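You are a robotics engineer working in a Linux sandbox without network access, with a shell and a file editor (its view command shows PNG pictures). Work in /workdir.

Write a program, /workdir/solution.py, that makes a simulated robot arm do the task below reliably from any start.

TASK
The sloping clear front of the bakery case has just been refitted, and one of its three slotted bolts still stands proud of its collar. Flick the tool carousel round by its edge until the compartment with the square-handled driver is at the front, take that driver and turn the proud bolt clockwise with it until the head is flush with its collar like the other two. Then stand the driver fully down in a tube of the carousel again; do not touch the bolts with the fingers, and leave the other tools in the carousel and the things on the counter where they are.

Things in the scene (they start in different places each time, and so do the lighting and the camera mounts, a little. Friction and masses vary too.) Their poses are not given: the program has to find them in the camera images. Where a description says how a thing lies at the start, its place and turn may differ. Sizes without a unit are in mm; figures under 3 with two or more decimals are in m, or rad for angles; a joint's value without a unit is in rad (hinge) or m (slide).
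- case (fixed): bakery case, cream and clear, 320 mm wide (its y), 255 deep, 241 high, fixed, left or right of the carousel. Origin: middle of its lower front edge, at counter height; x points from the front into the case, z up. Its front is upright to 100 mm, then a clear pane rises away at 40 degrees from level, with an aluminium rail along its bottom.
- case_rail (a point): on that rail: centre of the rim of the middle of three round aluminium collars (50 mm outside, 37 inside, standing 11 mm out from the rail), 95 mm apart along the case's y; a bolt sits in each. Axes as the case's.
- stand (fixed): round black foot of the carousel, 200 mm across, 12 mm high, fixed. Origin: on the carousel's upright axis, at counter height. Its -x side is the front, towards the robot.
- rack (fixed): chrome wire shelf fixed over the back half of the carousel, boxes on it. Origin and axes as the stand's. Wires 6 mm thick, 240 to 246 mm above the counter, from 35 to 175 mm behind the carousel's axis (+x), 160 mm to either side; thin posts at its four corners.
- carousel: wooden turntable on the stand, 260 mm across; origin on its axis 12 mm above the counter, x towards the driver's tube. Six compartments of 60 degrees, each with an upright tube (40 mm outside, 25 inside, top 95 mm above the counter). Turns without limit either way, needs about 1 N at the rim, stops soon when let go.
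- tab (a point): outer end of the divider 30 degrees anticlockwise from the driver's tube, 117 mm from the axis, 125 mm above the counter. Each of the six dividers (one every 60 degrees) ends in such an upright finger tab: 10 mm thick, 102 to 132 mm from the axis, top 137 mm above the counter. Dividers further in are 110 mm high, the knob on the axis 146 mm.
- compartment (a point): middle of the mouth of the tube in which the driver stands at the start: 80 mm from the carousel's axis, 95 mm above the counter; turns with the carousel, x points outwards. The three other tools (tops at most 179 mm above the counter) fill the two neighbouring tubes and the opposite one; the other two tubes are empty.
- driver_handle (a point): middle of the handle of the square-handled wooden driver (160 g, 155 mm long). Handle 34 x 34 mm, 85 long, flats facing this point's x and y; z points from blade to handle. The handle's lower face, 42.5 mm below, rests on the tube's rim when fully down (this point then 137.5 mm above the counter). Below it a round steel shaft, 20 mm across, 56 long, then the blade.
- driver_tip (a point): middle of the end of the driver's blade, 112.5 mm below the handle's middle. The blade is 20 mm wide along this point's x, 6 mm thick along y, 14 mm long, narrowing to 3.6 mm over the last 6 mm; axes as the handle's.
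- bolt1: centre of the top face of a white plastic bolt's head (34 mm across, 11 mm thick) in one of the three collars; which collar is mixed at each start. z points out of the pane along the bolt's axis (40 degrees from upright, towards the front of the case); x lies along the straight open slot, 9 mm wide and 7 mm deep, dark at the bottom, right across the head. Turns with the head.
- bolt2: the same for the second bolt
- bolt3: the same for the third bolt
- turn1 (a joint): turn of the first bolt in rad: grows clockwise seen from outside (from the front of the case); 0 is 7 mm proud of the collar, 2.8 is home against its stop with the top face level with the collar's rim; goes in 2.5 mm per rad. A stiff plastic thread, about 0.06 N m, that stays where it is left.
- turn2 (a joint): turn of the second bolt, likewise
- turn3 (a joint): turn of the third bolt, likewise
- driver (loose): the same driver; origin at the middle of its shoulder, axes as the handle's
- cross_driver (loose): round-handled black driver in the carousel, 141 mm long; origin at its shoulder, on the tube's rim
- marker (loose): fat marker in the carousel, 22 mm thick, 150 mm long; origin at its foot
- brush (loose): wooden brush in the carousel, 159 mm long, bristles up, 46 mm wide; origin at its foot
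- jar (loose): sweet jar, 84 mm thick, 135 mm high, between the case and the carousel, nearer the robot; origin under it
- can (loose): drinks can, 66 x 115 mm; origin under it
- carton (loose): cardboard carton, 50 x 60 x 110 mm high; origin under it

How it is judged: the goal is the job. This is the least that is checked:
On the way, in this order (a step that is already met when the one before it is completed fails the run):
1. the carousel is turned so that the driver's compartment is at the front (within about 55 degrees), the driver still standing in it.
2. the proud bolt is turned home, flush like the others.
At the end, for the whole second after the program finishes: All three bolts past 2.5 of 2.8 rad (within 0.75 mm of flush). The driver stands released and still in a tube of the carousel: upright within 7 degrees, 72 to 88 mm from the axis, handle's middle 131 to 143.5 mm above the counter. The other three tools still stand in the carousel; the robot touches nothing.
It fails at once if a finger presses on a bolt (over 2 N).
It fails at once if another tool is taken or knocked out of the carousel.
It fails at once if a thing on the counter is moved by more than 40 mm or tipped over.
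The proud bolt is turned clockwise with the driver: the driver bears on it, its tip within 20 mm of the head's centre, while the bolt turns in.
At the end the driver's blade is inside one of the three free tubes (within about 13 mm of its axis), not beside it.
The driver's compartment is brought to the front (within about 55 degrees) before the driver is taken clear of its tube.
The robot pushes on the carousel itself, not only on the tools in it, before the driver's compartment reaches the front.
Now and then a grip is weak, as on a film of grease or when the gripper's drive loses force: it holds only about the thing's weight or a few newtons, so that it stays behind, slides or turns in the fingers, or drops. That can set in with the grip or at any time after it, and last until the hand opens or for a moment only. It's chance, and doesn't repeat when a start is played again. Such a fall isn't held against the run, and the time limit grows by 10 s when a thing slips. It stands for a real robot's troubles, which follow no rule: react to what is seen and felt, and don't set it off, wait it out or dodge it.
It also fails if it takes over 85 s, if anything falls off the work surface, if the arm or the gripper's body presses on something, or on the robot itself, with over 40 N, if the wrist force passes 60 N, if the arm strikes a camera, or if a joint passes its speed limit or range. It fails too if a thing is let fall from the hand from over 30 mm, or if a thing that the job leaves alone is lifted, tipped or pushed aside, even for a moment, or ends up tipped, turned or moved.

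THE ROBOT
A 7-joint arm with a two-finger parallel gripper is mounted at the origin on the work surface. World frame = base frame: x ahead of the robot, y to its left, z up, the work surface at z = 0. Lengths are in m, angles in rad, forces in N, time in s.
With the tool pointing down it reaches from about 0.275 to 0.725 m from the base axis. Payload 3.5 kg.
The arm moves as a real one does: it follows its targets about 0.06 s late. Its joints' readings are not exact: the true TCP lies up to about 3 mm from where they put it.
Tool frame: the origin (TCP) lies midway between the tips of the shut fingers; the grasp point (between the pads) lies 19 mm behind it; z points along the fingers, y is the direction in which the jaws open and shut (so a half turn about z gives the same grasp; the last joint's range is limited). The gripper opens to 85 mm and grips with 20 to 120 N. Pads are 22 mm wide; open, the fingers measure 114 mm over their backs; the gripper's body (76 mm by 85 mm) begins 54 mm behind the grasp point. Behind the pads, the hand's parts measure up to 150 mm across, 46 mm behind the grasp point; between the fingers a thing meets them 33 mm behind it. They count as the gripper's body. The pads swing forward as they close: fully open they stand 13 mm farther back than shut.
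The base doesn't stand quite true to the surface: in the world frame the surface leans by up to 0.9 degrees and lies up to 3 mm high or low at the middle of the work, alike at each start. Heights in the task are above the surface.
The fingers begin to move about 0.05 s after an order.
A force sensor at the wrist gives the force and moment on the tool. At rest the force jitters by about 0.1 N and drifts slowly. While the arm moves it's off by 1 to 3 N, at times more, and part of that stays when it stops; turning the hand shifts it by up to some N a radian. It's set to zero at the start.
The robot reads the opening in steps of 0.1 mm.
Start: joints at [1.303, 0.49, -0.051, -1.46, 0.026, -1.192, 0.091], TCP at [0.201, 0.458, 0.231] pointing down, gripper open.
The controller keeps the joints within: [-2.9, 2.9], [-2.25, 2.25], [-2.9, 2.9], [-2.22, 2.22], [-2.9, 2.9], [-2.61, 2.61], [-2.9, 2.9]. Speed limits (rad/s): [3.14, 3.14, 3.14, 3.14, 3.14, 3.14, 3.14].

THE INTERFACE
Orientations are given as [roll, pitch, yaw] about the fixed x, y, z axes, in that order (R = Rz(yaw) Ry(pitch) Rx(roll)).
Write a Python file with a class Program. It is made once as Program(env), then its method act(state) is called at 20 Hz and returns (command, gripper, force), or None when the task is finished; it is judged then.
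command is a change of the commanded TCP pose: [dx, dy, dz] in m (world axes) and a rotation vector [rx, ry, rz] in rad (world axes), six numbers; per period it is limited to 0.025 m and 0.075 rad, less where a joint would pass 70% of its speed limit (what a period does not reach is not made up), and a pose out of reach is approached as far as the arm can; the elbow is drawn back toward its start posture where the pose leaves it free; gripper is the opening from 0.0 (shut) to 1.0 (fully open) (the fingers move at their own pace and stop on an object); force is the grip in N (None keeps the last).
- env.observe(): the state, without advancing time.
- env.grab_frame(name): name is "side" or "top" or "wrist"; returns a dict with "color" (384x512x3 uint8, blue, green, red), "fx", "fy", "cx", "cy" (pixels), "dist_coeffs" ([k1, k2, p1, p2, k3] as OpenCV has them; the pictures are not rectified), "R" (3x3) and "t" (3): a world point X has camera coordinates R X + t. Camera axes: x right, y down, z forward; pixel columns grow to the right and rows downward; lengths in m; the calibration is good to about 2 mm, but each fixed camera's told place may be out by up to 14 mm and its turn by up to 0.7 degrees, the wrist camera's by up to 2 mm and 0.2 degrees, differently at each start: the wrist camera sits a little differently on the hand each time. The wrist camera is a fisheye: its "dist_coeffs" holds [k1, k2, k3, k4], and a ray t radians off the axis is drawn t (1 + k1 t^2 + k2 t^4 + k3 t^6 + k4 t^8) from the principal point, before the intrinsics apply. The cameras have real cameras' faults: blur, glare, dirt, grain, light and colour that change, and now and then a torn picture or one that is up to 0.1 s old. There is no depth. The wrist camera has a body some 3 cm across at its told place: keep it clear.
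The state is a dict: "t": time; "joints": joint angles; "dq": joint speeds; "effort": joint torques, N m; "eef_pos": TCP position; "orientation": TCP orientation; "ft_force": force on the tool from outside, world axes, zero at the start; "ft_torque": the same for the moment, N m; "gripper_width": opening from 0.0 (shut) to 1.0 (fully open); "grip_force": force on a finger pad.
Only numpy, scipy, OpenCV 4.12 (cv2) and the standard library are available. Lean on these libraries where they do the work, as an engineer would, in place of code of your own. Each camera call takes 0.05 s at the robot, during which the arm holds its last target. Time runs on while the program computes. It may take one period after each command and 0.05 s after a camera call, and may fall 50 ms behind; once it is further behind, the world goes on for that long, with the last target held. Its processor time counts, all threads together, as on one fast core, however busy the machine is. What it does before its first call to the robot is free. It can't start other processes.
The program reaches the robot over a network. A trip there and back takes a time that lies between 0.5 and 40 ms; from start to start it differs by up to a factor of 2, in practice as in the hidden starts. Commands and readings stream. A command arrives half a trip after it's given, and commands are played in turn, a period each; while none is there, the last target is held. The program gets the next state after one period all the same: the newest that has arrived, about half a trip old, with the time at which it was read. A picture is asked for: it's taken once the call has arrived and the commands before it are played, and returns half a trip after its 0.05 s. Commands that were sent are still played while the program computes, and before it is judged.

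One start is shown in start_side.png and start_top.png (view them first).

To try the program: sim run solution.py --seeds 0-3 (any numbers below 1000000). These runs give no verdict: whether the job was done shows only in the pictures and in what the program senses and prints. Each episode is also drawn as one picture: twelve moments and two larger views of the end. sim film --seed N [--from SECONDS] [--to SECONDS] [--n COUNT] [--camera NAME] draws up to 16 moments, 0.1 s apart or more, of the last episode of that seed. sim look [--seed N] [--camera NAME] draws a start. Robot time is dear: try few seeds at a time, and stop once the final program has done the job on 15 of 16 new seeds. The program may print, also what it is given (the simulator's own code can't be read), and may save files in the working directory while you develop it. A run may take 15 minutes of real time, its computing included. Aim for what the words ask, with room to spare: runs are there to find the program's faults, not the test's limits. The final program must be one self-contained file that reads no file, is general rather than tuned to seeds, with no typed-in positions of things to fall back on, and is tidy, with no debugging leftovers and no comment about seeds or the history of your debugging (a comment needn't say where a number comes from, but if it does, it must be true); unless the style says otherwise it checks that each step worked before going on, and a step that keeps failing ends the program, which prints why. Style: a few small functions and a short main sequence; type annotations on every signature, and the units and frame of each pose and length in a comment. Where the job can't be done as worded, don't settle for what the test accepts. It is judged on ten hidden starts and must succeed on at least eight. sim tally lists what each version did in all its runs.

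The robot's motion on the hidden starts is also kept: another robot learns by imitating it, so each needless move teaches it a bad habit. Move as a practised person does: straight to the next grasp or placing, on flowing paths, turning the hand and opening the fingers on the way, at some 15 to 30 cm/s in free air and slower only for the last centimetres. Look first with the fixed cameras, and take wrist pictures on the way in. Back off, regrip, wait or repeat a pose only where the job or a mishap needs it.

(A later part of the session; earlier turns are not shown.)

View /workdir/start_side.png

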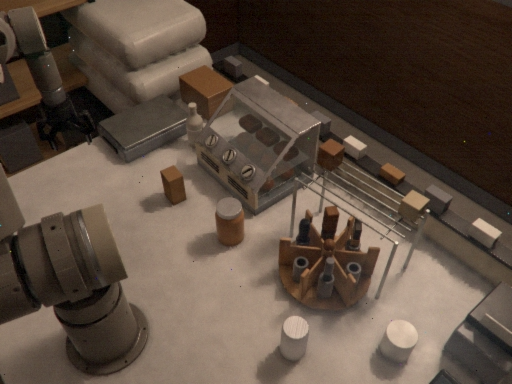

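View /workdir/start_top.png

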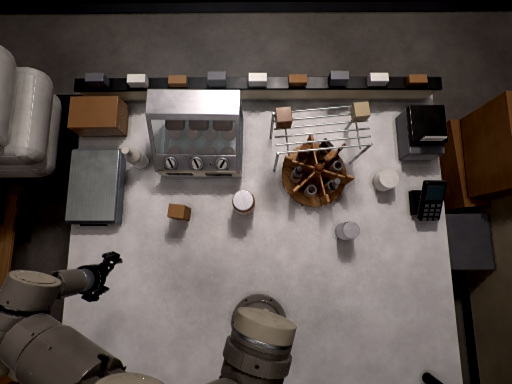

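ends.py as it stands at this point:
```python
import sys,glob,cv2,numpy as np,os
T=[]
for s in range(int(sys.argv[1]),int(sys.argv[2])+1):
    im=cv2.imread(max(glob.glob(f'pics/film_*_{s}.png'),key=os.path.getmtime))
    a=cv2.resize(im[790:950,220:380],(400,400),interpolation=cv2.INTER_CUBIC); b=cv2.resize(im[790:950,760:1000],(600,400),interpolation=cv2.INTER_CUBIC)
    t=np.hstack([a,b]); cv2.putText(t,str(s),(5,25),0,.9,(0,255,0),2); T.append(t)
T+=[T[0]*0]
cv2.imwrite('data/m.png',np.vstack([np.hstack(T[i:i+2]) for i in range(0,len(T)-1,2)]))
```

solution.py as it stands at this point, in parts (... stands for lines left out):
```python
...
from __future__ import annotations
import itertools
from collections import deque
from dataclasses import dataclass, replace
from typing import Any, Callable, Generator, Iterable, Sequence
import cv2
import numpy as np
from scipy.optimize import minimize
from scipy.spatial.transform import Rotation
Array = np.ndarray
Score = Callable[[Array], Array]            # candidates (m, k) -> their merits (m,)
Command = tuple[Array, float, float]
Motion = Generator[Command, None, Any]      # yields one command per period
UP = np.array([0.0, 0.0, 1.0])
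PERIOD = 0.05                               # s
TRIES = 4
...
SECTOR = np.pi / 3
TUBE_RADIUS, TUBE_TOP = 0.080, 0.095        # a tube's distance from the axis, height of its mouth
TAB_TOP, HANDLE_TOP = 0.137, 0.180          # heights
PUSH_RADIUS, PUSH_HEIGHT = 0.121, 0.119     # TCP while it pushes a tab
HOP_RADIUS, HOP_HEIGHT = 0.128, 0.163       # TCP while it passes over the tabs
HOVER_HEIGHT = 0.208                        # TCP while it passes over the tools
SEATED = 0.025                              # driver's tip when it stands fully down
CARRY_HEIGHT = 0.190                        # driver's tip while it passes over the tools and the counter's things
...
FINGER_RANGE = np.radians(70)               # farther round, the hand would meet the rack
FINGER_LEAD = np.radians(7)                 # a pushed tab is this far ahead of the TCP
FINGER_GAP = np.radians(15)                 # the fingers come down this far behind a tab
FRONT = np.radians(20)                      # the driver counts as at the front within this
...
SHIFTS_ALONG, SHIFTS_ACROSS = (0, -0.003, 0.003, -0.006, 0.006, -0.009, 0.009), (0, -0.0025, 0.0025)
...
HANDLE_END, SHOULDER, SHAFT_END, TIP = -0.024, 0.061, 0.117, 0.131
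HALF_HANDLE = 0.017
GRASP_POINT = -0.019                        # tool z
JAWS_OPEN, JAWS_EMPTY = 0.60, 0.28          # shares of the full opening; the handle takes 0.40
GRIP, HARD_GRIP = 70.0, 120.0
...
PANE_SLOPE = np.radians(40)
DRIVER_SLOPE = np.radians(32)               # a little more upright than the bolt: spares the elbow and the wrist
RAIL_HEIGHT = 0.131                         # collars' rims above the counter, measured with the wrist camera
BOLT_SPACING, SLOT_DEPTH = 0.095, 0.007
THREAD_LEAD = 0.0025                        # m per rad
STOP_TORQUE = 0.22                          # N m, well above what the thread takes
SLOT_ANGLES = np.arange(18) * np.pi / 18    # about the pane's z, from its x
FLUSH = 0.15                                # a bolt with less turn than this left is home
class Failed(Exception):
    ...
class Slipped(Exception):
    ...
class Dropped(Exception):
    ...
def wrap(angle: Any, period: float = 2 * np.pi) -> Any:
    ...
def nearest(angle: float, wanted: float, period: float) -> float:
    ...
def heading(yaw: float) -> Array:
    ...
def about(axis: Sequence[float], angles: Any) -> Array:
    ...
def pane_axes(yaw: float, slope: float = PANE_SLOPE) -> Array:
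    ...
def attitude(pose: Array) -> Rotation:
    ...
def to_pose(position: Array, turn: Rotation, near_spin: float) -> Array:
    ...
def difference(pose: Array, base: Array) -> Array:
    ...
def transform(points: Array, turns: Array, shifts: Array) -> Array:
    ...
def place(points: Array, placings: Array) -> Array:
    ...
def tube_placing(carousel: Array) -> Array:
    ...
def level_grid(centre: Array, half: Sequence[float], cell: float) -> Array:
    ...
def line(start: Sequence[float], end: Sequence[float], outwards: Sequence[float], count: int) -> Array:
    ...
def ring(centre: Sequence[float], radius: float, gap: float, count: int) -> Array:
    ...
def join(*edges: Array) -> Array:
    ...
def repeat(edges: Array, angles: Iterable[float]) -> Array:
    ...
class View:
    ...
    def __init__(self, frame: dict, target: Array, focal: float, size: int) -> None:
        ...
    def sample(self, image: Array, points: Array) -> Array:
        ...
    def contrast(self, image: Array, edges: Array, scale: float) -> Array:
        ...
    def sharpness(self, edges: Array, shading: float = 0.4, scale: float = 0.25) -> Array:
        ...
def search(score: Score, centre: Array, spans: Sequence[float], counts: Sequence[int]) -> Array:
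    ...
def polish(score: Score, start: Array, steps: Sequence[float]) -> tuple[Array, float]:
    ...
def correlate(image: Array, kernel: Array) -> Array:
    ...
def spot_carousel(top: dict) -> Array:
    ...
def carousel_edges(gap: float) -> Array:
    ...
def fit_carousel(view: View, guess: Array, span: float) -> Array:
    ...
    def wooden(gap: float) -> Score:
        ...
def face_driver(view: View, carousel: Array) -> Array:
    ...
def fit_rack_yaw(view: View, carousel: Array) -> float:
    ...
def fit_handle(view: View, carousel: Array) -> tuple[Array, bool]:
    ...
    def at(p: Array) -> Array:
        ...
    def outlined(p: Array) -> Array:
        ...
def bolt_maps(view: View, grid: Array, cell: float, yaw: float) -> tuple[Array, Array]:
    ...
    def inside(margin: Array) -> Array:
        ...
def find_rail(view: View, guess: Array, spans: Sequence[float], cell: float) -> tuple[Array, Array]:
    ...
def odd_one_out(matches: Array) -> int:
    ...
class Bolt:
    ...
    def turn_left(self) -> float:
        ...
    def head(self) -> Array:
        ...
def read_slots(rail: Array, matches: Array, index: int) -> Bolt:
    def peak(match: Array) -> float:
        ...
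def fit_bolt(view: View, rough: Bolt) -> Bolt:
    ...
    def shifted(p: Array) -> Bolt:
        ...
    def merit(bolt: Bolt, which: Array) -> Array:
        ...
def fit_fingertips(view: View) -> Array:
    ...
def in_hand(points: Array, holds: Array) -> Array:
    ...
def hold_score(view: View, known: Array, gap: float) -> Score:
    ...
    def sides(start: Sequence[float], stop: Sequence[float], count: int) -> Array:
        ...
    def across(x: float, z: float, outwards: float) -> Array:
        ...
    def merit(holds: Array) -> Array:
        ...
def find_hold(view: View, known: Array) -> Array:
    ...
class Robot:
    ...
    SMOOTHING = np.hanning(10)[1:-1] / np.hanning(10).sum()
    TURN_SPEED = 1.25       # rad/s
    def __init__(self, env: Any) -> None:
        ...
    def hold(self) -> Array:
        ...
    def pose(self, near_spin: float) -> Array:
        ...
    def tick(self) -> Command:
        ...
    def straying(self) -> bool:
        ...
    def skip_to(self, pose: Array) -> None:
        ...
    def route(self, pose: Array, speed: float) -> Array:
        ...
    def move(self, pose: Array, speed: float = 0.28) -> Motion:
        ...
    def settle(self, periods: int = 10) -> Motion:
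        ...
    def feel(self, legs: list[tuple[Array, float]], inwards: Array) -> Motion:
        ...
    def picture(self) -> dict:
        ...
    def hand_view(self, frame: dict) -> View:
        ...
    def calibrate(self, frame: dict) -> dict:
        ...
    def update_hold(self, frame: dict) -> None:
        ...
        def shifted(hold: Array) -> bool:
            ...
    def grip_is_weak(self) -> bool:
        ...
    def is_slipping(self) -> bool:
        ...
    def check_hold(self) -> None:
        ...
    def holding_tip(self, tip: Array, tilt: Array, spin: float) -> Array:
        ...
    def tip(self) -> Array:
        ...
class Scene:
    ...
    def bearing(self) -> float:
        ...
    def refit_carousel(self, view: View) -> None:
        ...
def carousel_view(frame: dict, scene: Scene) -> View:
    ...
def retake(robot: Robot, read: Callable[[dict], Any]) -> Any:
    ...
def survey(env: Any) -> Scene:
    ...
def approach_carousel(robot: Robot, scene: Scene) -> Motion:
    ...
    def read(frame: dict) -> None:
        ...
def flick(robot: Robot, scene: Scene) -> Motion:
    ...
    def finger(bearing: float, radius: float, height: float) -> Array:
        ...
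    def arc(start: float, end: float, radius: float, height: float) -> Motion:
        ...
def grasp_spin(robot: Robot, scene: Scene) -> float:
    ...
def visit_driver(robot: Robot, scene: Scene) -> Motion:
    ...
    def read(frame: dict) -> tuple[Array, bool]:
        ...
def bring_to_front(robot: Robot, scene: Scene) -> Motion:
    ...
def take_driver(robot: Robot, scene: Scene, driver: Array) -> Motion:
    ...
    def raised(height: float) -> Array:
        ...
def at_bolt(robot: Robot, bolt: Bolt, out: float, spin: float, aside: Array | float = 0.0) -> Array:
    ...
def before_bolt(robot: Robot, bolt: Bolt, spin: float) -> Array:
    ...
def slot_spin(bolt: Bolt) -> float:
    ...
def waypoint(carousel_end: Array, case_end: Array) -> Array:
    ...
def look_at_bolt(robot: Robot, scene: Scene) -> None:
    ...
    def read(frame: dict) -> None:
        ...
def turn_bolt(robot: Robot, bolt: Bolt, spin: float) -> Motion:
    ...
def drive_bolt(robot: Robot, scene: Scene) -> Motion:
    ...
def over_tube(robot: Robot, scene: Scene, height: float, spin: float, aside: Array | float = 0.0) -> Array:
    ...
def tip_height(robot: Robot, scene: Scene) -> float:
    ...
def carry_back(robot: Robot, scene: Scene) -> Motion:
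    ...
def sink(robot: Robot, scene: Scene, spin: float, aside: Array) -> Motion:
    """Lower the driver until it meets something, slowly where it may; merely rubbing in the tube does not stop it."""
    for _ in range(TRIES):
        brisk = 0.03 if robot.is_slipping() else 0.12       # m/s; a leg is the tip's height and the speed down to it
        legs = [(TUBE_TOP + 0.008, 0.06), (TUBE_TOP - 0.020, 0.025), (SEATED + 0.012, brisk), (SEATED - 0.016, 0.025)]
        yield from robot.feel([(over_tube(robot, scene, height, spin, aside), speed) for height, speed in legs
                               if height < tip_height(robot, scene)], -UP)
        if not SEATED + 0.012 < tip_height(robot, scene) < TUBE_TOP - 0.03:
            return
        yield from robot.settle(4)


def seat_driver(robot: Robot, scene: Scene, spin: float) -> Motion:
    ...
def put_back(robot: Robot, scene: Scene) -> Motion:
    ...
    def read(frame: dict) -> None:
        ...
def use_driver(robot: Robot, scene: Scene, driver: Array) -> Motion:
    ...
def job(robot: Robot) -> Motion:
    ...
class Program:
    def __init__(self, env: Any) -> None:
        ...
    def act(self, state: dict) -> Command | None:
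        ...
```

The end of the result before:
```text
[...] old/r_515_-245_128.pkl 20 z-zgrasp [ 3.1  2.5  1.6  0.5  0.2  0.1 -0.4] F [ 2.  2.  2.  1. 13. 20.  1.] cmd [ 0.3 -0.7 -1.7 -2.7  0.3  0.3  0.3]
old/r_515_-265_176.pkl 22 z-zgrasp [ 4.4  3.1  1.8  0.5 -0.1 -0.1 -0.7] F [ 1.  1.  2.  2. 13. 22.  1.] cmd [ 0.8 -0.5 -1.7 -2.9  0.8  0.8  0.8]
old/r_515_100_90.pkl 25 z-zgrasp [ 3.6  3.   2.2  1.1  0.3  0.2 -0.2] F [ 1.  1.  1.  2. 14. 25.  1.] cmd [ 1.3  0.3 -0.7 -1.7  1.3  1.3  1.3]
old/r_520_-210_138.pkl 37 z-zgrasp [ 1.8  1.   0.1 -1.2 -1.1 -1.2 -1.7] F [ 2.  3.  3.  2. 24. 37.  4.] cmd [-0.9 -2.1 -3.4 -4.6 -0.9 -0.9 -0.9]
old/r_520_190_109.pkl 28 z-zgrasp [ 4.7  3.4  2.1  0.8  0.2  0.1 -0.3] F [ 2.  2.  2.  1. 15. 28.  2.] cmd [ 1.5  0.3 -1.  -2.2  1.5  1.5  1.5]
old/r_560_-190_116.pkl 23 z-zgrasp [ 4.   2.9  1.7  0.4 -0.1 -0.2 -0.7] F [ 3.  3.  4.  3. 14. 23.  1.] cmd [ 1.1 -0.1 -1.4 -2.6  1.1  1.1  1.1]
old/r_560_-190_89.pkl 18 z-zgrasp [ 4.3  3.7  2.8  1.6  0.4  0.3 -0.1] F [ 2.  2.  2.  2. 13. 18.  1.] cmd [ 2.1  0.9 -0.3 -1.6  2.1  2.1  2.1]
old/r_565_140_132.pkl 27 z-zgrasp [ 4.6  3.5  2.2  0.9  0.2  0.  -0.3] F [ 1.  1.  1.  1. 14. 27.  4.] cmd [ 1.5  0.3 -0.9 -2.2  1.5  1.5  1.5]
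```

```bash
cd /workdir && cat > ed.py <<'E'
s=open('solution.py').read()
a="""        legs = [(TUBE_TOP + 0.008, 0.06), (TUBE_TOP - 0.020, 0.025), (SEATED + 0.012, brisk), (SEATED - 0.016, 0.025)]
"""
b="""        legs = [(TUBE_TOP + 0.008, 0.06), (TUBE_TOP - 0.018, 0.02), (SEATED + 0.012, brisk), (SEATED + 0.005, 0.02),
                (SEATED - 0.016, 0.012)]
"""
assert a in s; s=s.replace(a,b).replace("brisk = 0.03 if","brisk = 0.02 if")
open('solution.py','w').write(s)
E
python3 ed.py; sed -i 's/b=cv2.resize(im\[790:950,760:1000\],(600,400)/b=cv2.resize(im[790:950,740:1060],(800,400)/' ends.py; sim run solution.py --seeds 200-207 | grep -v drawn; python3 ends.py 200 207
```

View /workdir/data/m.png

```text
seed 200: ran (27.66 s)
  peaks (forces smoothed over 0.04 s; joint_speed as a share of its limit): {'wrist_N': 11.0, 'joint_speed': 0.46}
  printed:
    done: the bolt is home and the driver stands in its tube
seed 201: ran (25.22 s)
  peaks (forces smoothed over 0.04 s; joint_speed as a share of its limit): {'wrist_N': 15.12, 'joint_speed': 0.46}
  printed:
    done: the bolt is home and the driver stands in its tube
seed 202: ran (25.41 s)
  peaks (forces smoothed over 0.04 s; joint_speed as a share of its limit): {'wrist_N': 12.23, 'joint_speed': 0.47}
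  printed:
    done: the bolt is home and the driver stands in its tube
seed 203: ran (27.75 s)
  peaks (forces smoothed over 0.04 s; joint_speed as a share of its limit): {'wrist_N': 16.31, 'joint_speed': 0.46}
  printed:
    done: the bolt is home and the driver stands in its tube
seed 204: ran (29.05 s)
  peaks (forces smoothed over 0.04 s; joint_speed as a share of its limit): {'wrist_N': 16.53, 'joint_speed': 0.47}
  printed:
    done: the bolt is home and the driver stands in its tube
seed 205: ran (32.64 s)
  peaks (forces smoothed over 0.04 s; joint_speed as a share of its limit): {'wrist_N': 15.1, 'joint_speed': 0.48}
  printed:
    done: the bolt is home and the driver stands in its tube
seed 206: ran (32.17 s)
  peaks (forces smoothed over 0.04 s; joint_speed as a share of its limit): {'wrist_N': 15.42, 'joint_speed': 0.48}
  printed:
    the grip is failing: standing the driver in its tube to take it anew
    done: the bolt is home and the driver stands in its tube
seed 207: ran (25.31 s)
  peaks (forces smoothed over 0.04 s; joint_speed as a share of its limit): {'wrist_N': 11.84, 'joint_speed': 0.48}
  printed:
    done: the bolt is home and the driver stands in its tube
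8 run
```

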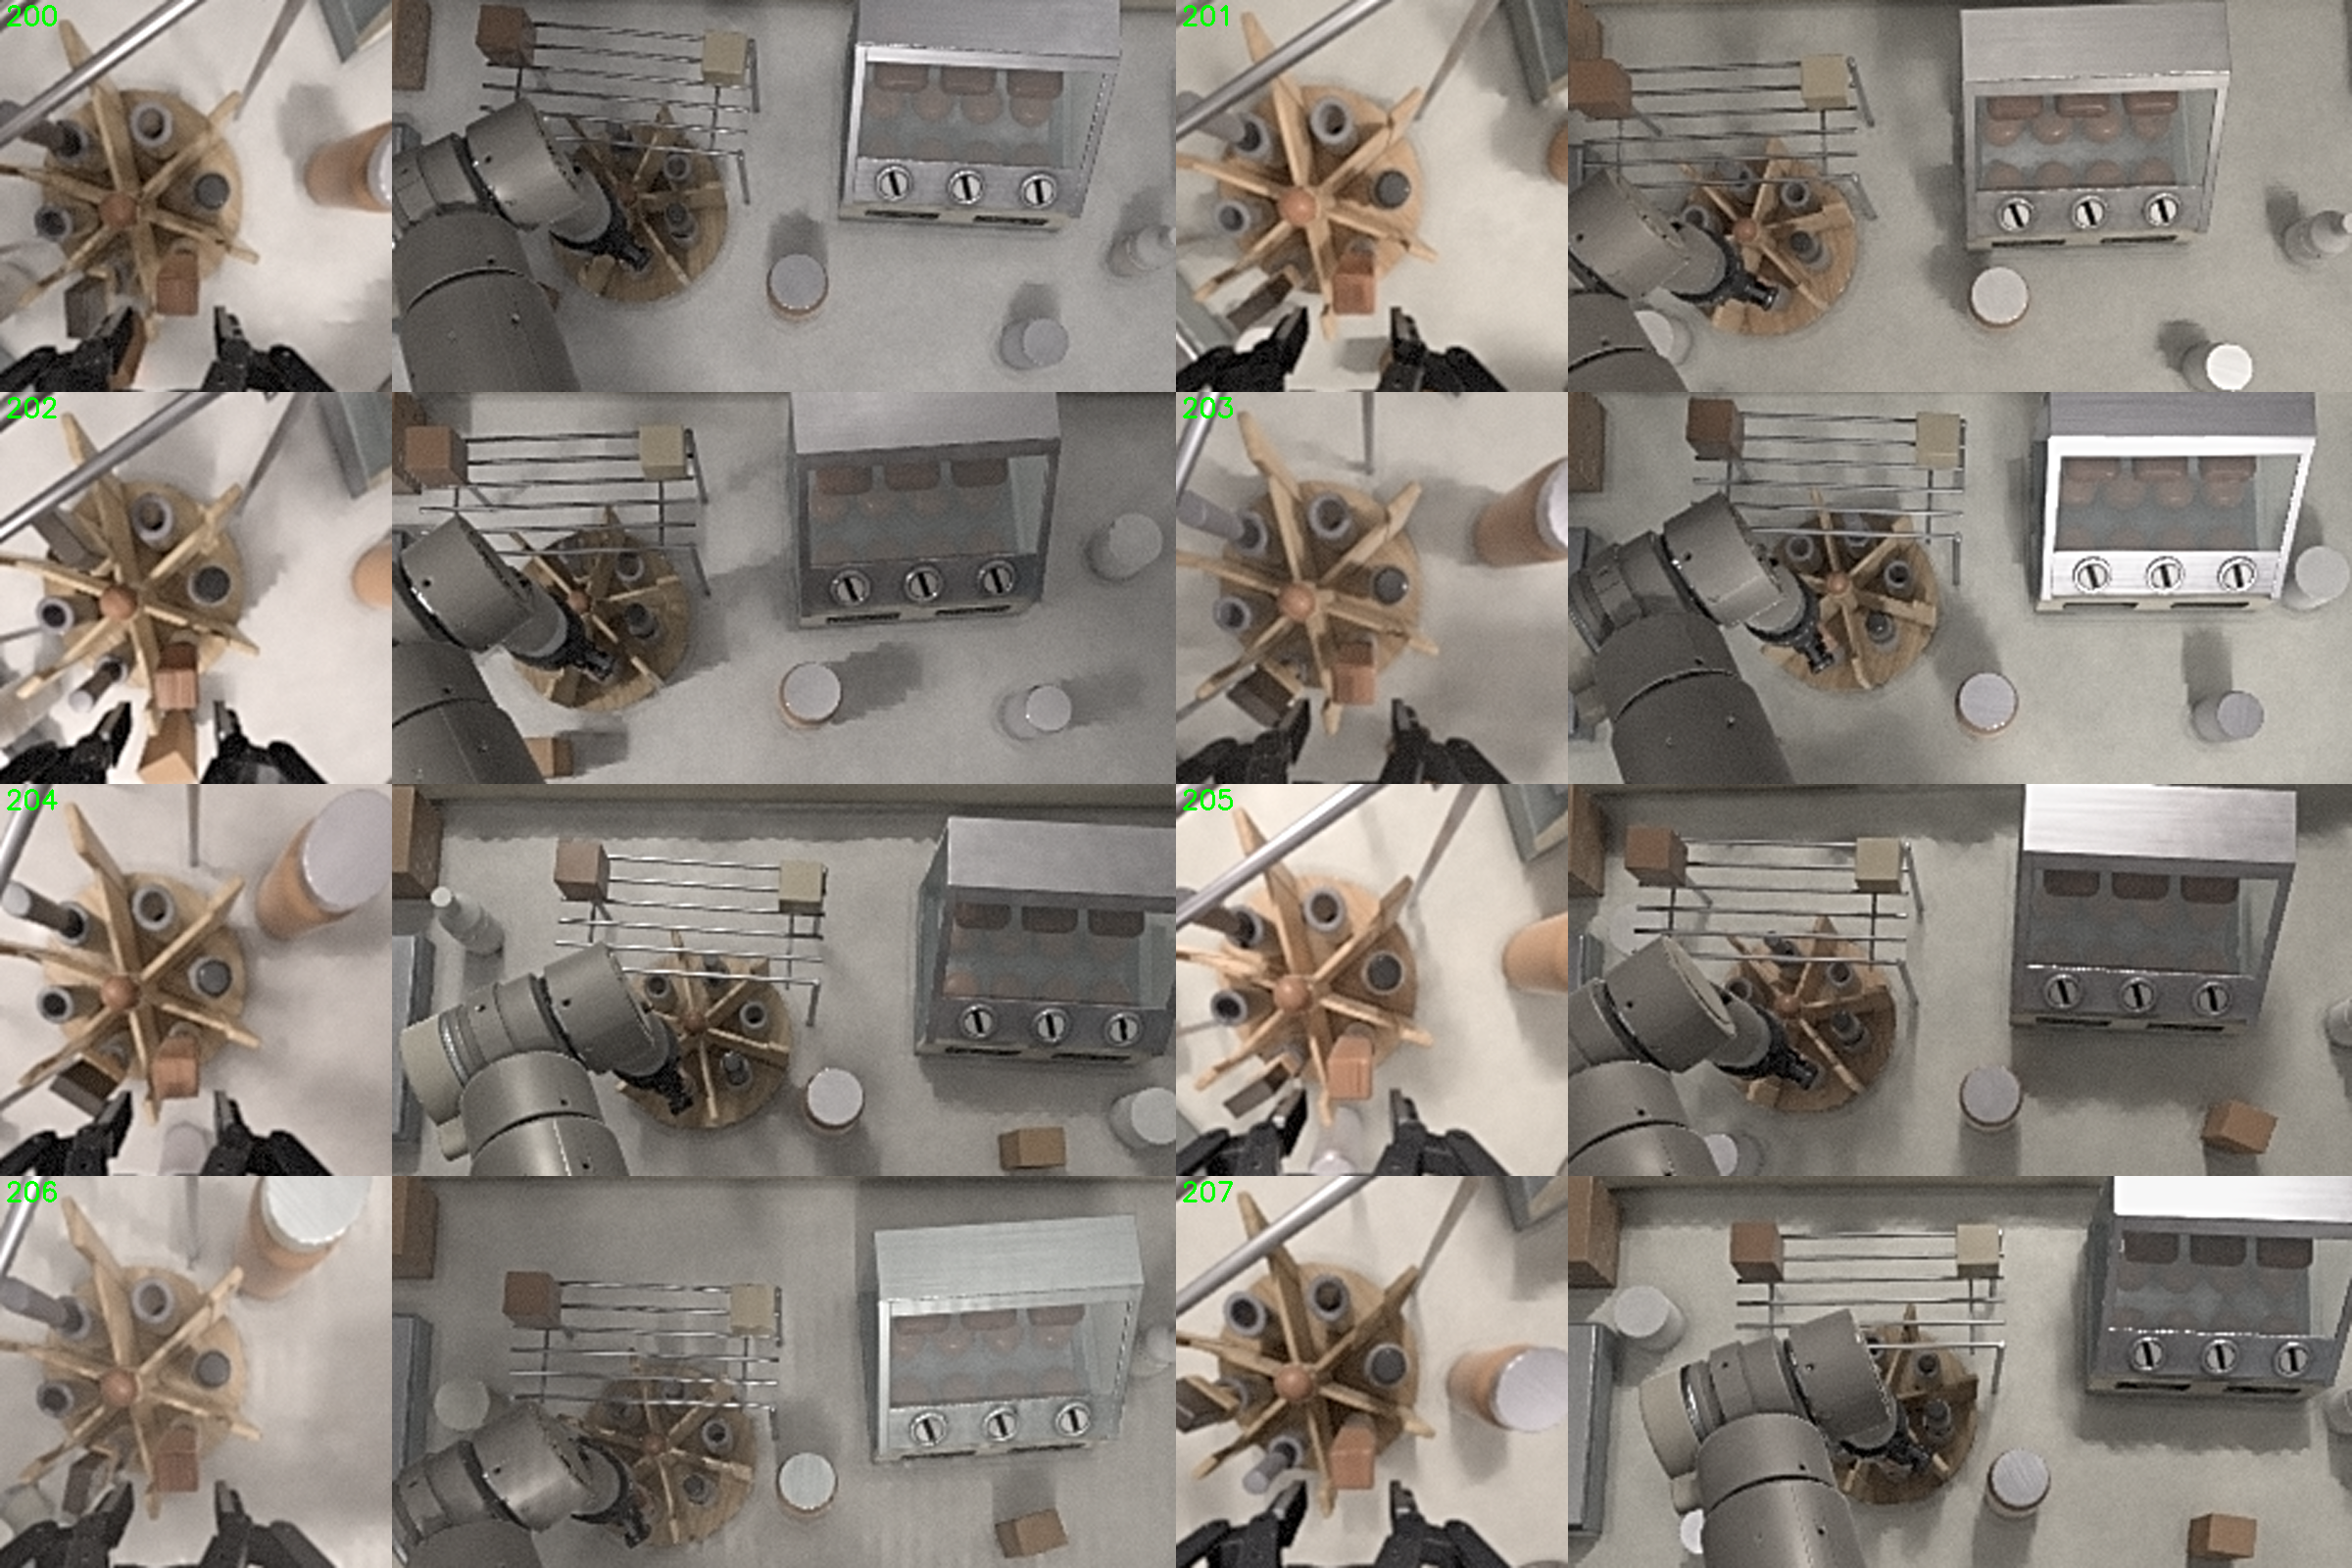

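```bash
cd /workdir && sim run solution.py --seeds 208-215 | grep -v drawn; python3 ends.py 208 215; sim tally
```

View /workdir/data/m.png

```text
seed 208: ran (26.68 s)
  peaks (forces smoothed over 0.04 s; joint_speed as a share of its limit): {'wrist_N': 16.57, 'joint_speed': 0.7}
  printed:
    done: the bolt is home and the driver stands in its tube
seed 209: ran (29.52 s)
  peaks (forces smoothed over 0.04 s; joint_speed as a share of its limit): {'wrist_N': 13.67, 'joint_speed': 0.43}
  printed:
    done: the bolt is home and the driver stands in its tube
seed 210: ran (30.59 s)
  peaks (forces smoothed over 0.04 s; joint_speed as a share of its limit): {'wrist_N': 8.79, 'joint_speed': 0.42}
  printed:
    done: the bolt is home and the driver stands in its tube
seed 211: ran (27.16 s)
  peaks (forces smoothed over 0.04 s; joint_speed as a share of its limit): {'wrist_N': 10.53, 'joint_speed': 0.7}
  printed:
    done: the bolt is home and the driver stands in its tube
seed 212: ran (30.42 s)
  peaks (forces smoothed over 0.04 s; joint_speed as a share of its limit): {'wrist_N': 11.89, 'joint_speed': 0.45}
  printed:
    done: the bolt is home and the driver stands in its tube
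seed 213: ran (37.38 s)
  peaks (forces smoothed over 0.04 s; joint_speed as a share of its limit): {'wrist_N': 15.17, 'joint_speed': 0.45}
  printed:
    done: the bolt is home and the driver stands in its tube
seed 214: ran (31.82 s)
  peaks (forces smoothed over 0.04 s; joint_speed as a share of its limit): {'wrist_N': 14.73, 'joint_speed': 0.46}
  printed:
    done: the bolt is home and the driver stands in its tube
seed 215: ran (24.64 s)
  peaks (forces smoothed over 0.04 s; joint_speed as a share of its limit): {'wrist_N': 11.16, 'joint_speed': 0.49}
  printed:
    done: the bolt is home and the driver stands in its tube
8 run
version 1, probe.py: 1 runs, on seeds 0; peak wrist force 0 N, highest fall 0 mm, largest shift of a thing to be left alone 0 mm
version 2, probe2.py: 4 runs, on seeds 1-4; peak wrist force 8 N, highest fall 0 mm, largest shift of a thing to be left alone 0 mm
version 3, exp1.py: 3 runs, on seeds 1-3; peak wrist force 18 N, highest fall 0 mm, largest shift of a thing to be left alone 0 mm
version 4, dev.py: 3 runs, on seeds 1-3; peak wrist force 51 N, highest fall 0 mm, largest shift of a thing to be left alone 0 mm
version 5, dev.py: 6 runs, on seeds 3-8; peak wrist force 35 N, highest fall 0 mm, largest shift of a thing to be left alone 0 mm
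version 6, dev.py: 6 runs, on seeds 9-14; peak wrist force 29 N, highest fall 0 mm, largest shift of a thing to be left alone 0 mm
version 7, dev.py: 2 runs, on seeds 15-16; peak wrist force 23 N, highest fall 6 mm, largest shift of a thing to be left alone 0 mm
version 8, dev.py: 2 runs, on seeds 17-18; peak wrist force 24 N, highest fall 0 mm, largest shift of a thing to be left alone 0 mm
version 9, dev.py: 1 runs, on seeds 16; peak wrist force 20 N, highest fall 0 mm, largest shift of a thing to be left alone 0 mm
version 10, solution.py: 8 runs, on seeds 100-107; peak wrist force 39 N, highest fall 0 mm, largest shift of a thing to be left alone 0 mm
version 11, dev.py: 1 runs, on seeds 105; peak wrist force 39 N, highest fall 0 mm, largest shift of a thing to be left alone 0 mm
version 12, solution.py as it stands: 16 runs, on seeds 200-215; peak wrist force 17 N, highest fall 2 mm, largest shift of a thing to be left alone 0 mm
```

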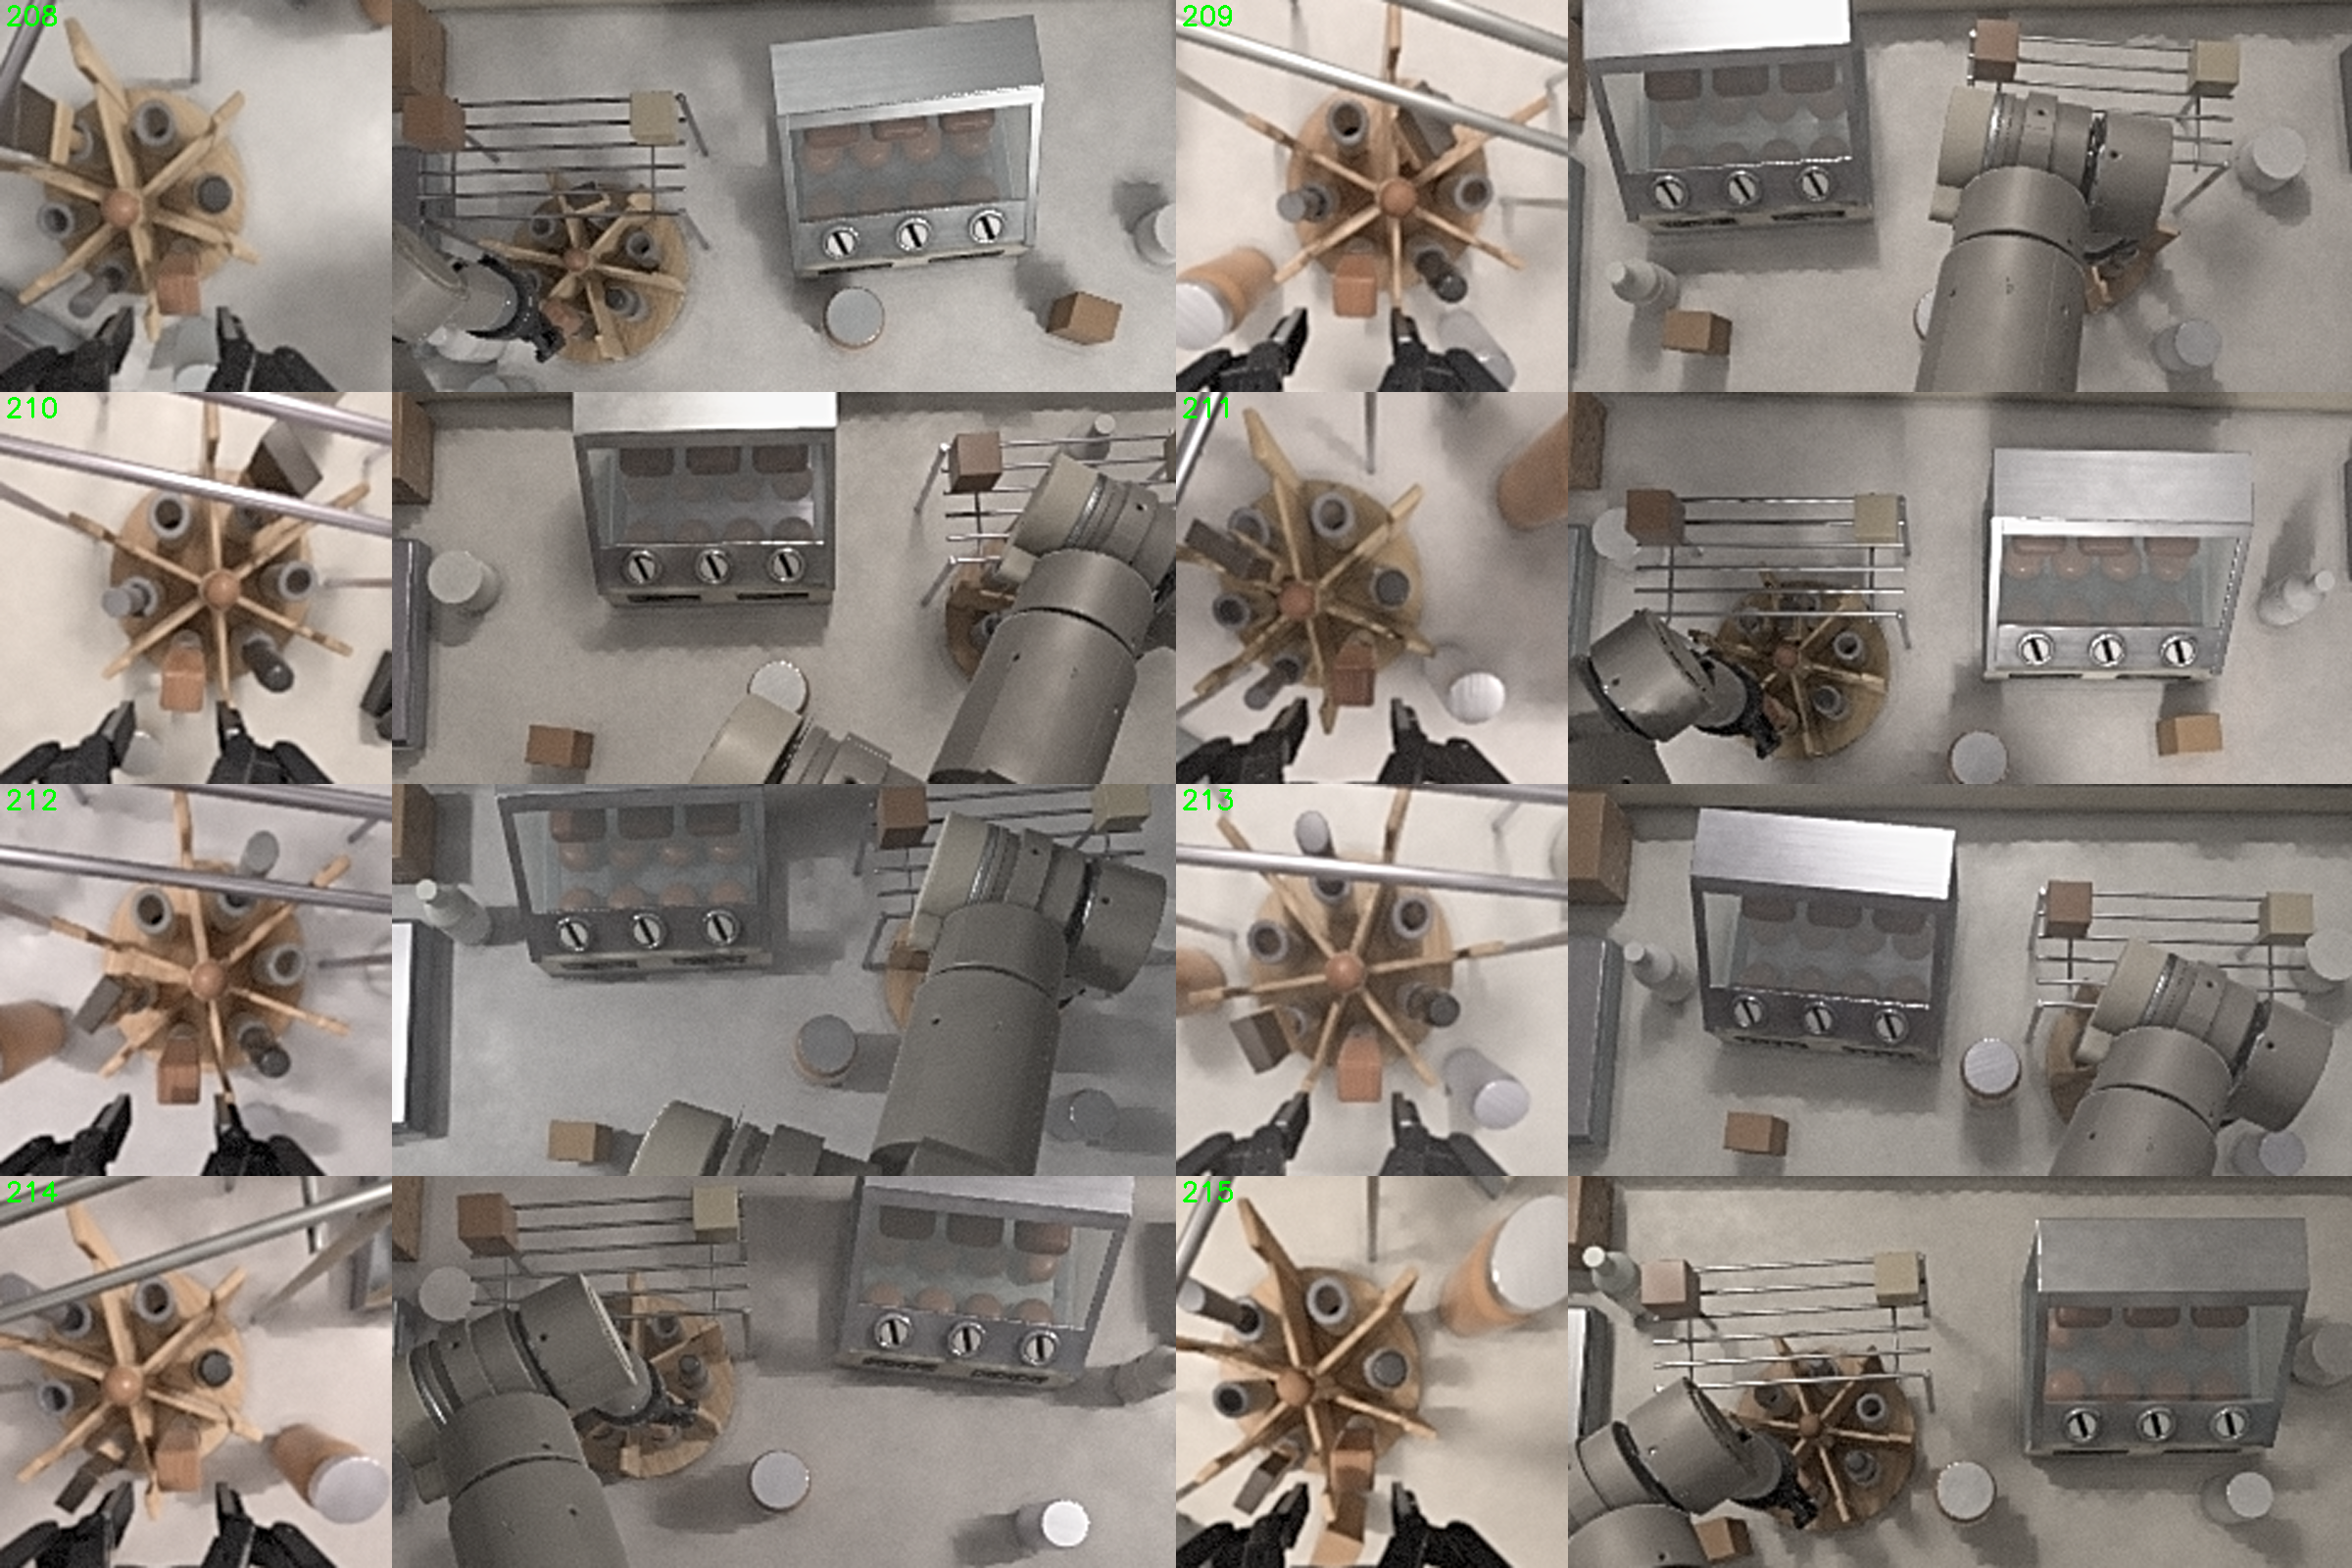

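```bash
cd /workdir && sim film --seed 213 --from 13 --to 37 --n 16 --camera wrist; python3 -m pyflakes solution.py; grep -niE "seed|debug|pickle|open\(" solution.py; awk 'length>120' solution.py; wc -l solution.py; python3 - <<'E'
import ast
t=ast.parse(open('/workdir/solution.py').read())
print([f.name for f in ast.walk(t) if isinstance(f,ast.FunctionDef) and (f.returns is None or any(a.annotation is None and a.arg!='self' for a in f.args.args))])
src=open('/workdir/solution.py').read(); import re
print([n for n in set(re.findall(r'\b[A-Z_]{3,}\b',src))|{f.name for f in ast.walk(t) if isinstance(f,ast.FunctionDef)} if len(re.findall(r'\b'+n+r'\b',src))<2])
E
cp "$(ls -t pics/* | head -1)" data/m.png
```

View /workdir/data/m.png

```text
picture: /workdir/pics/part_1_213.png
943 solution.py
[]
['BORDER_REPLICATE', 'act', 'INTER_LINEAR', 'INTER_CUBIC']
```

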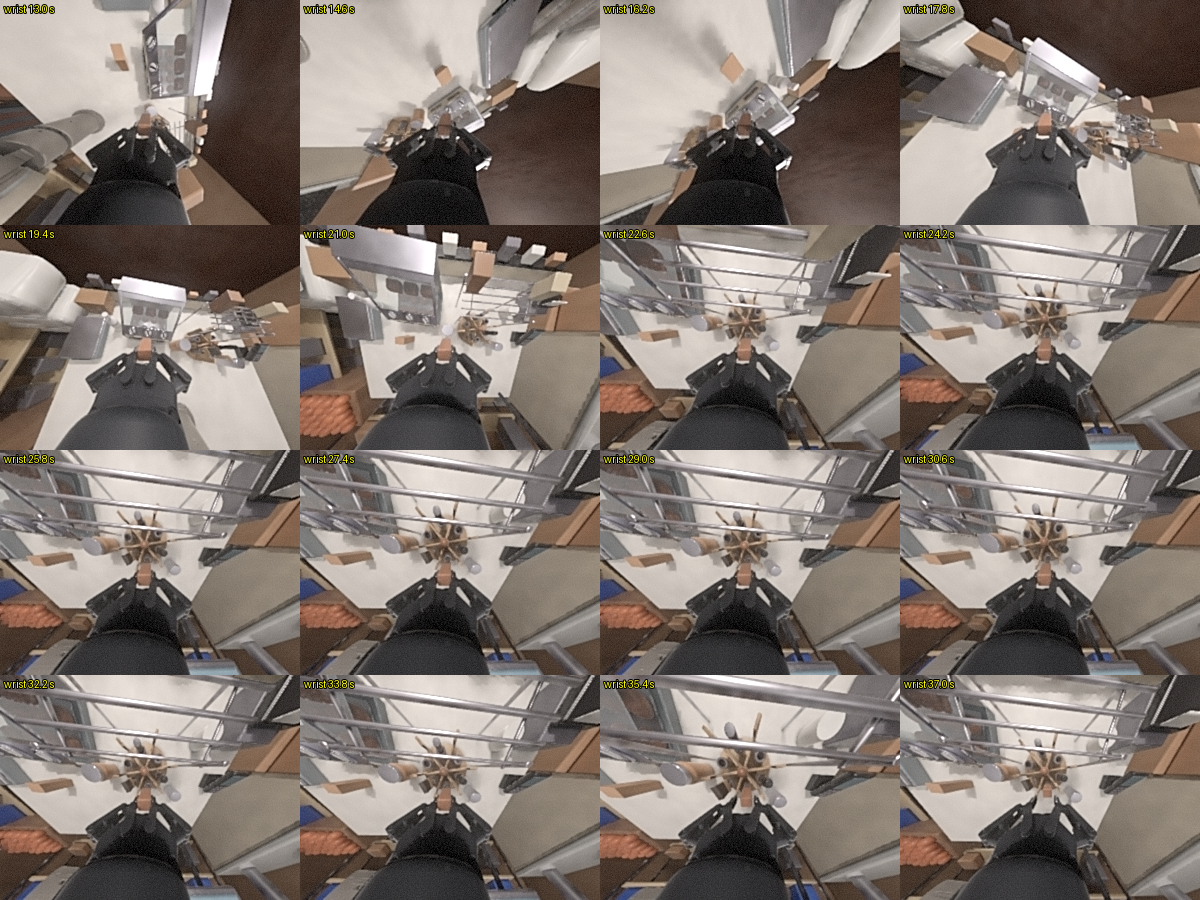

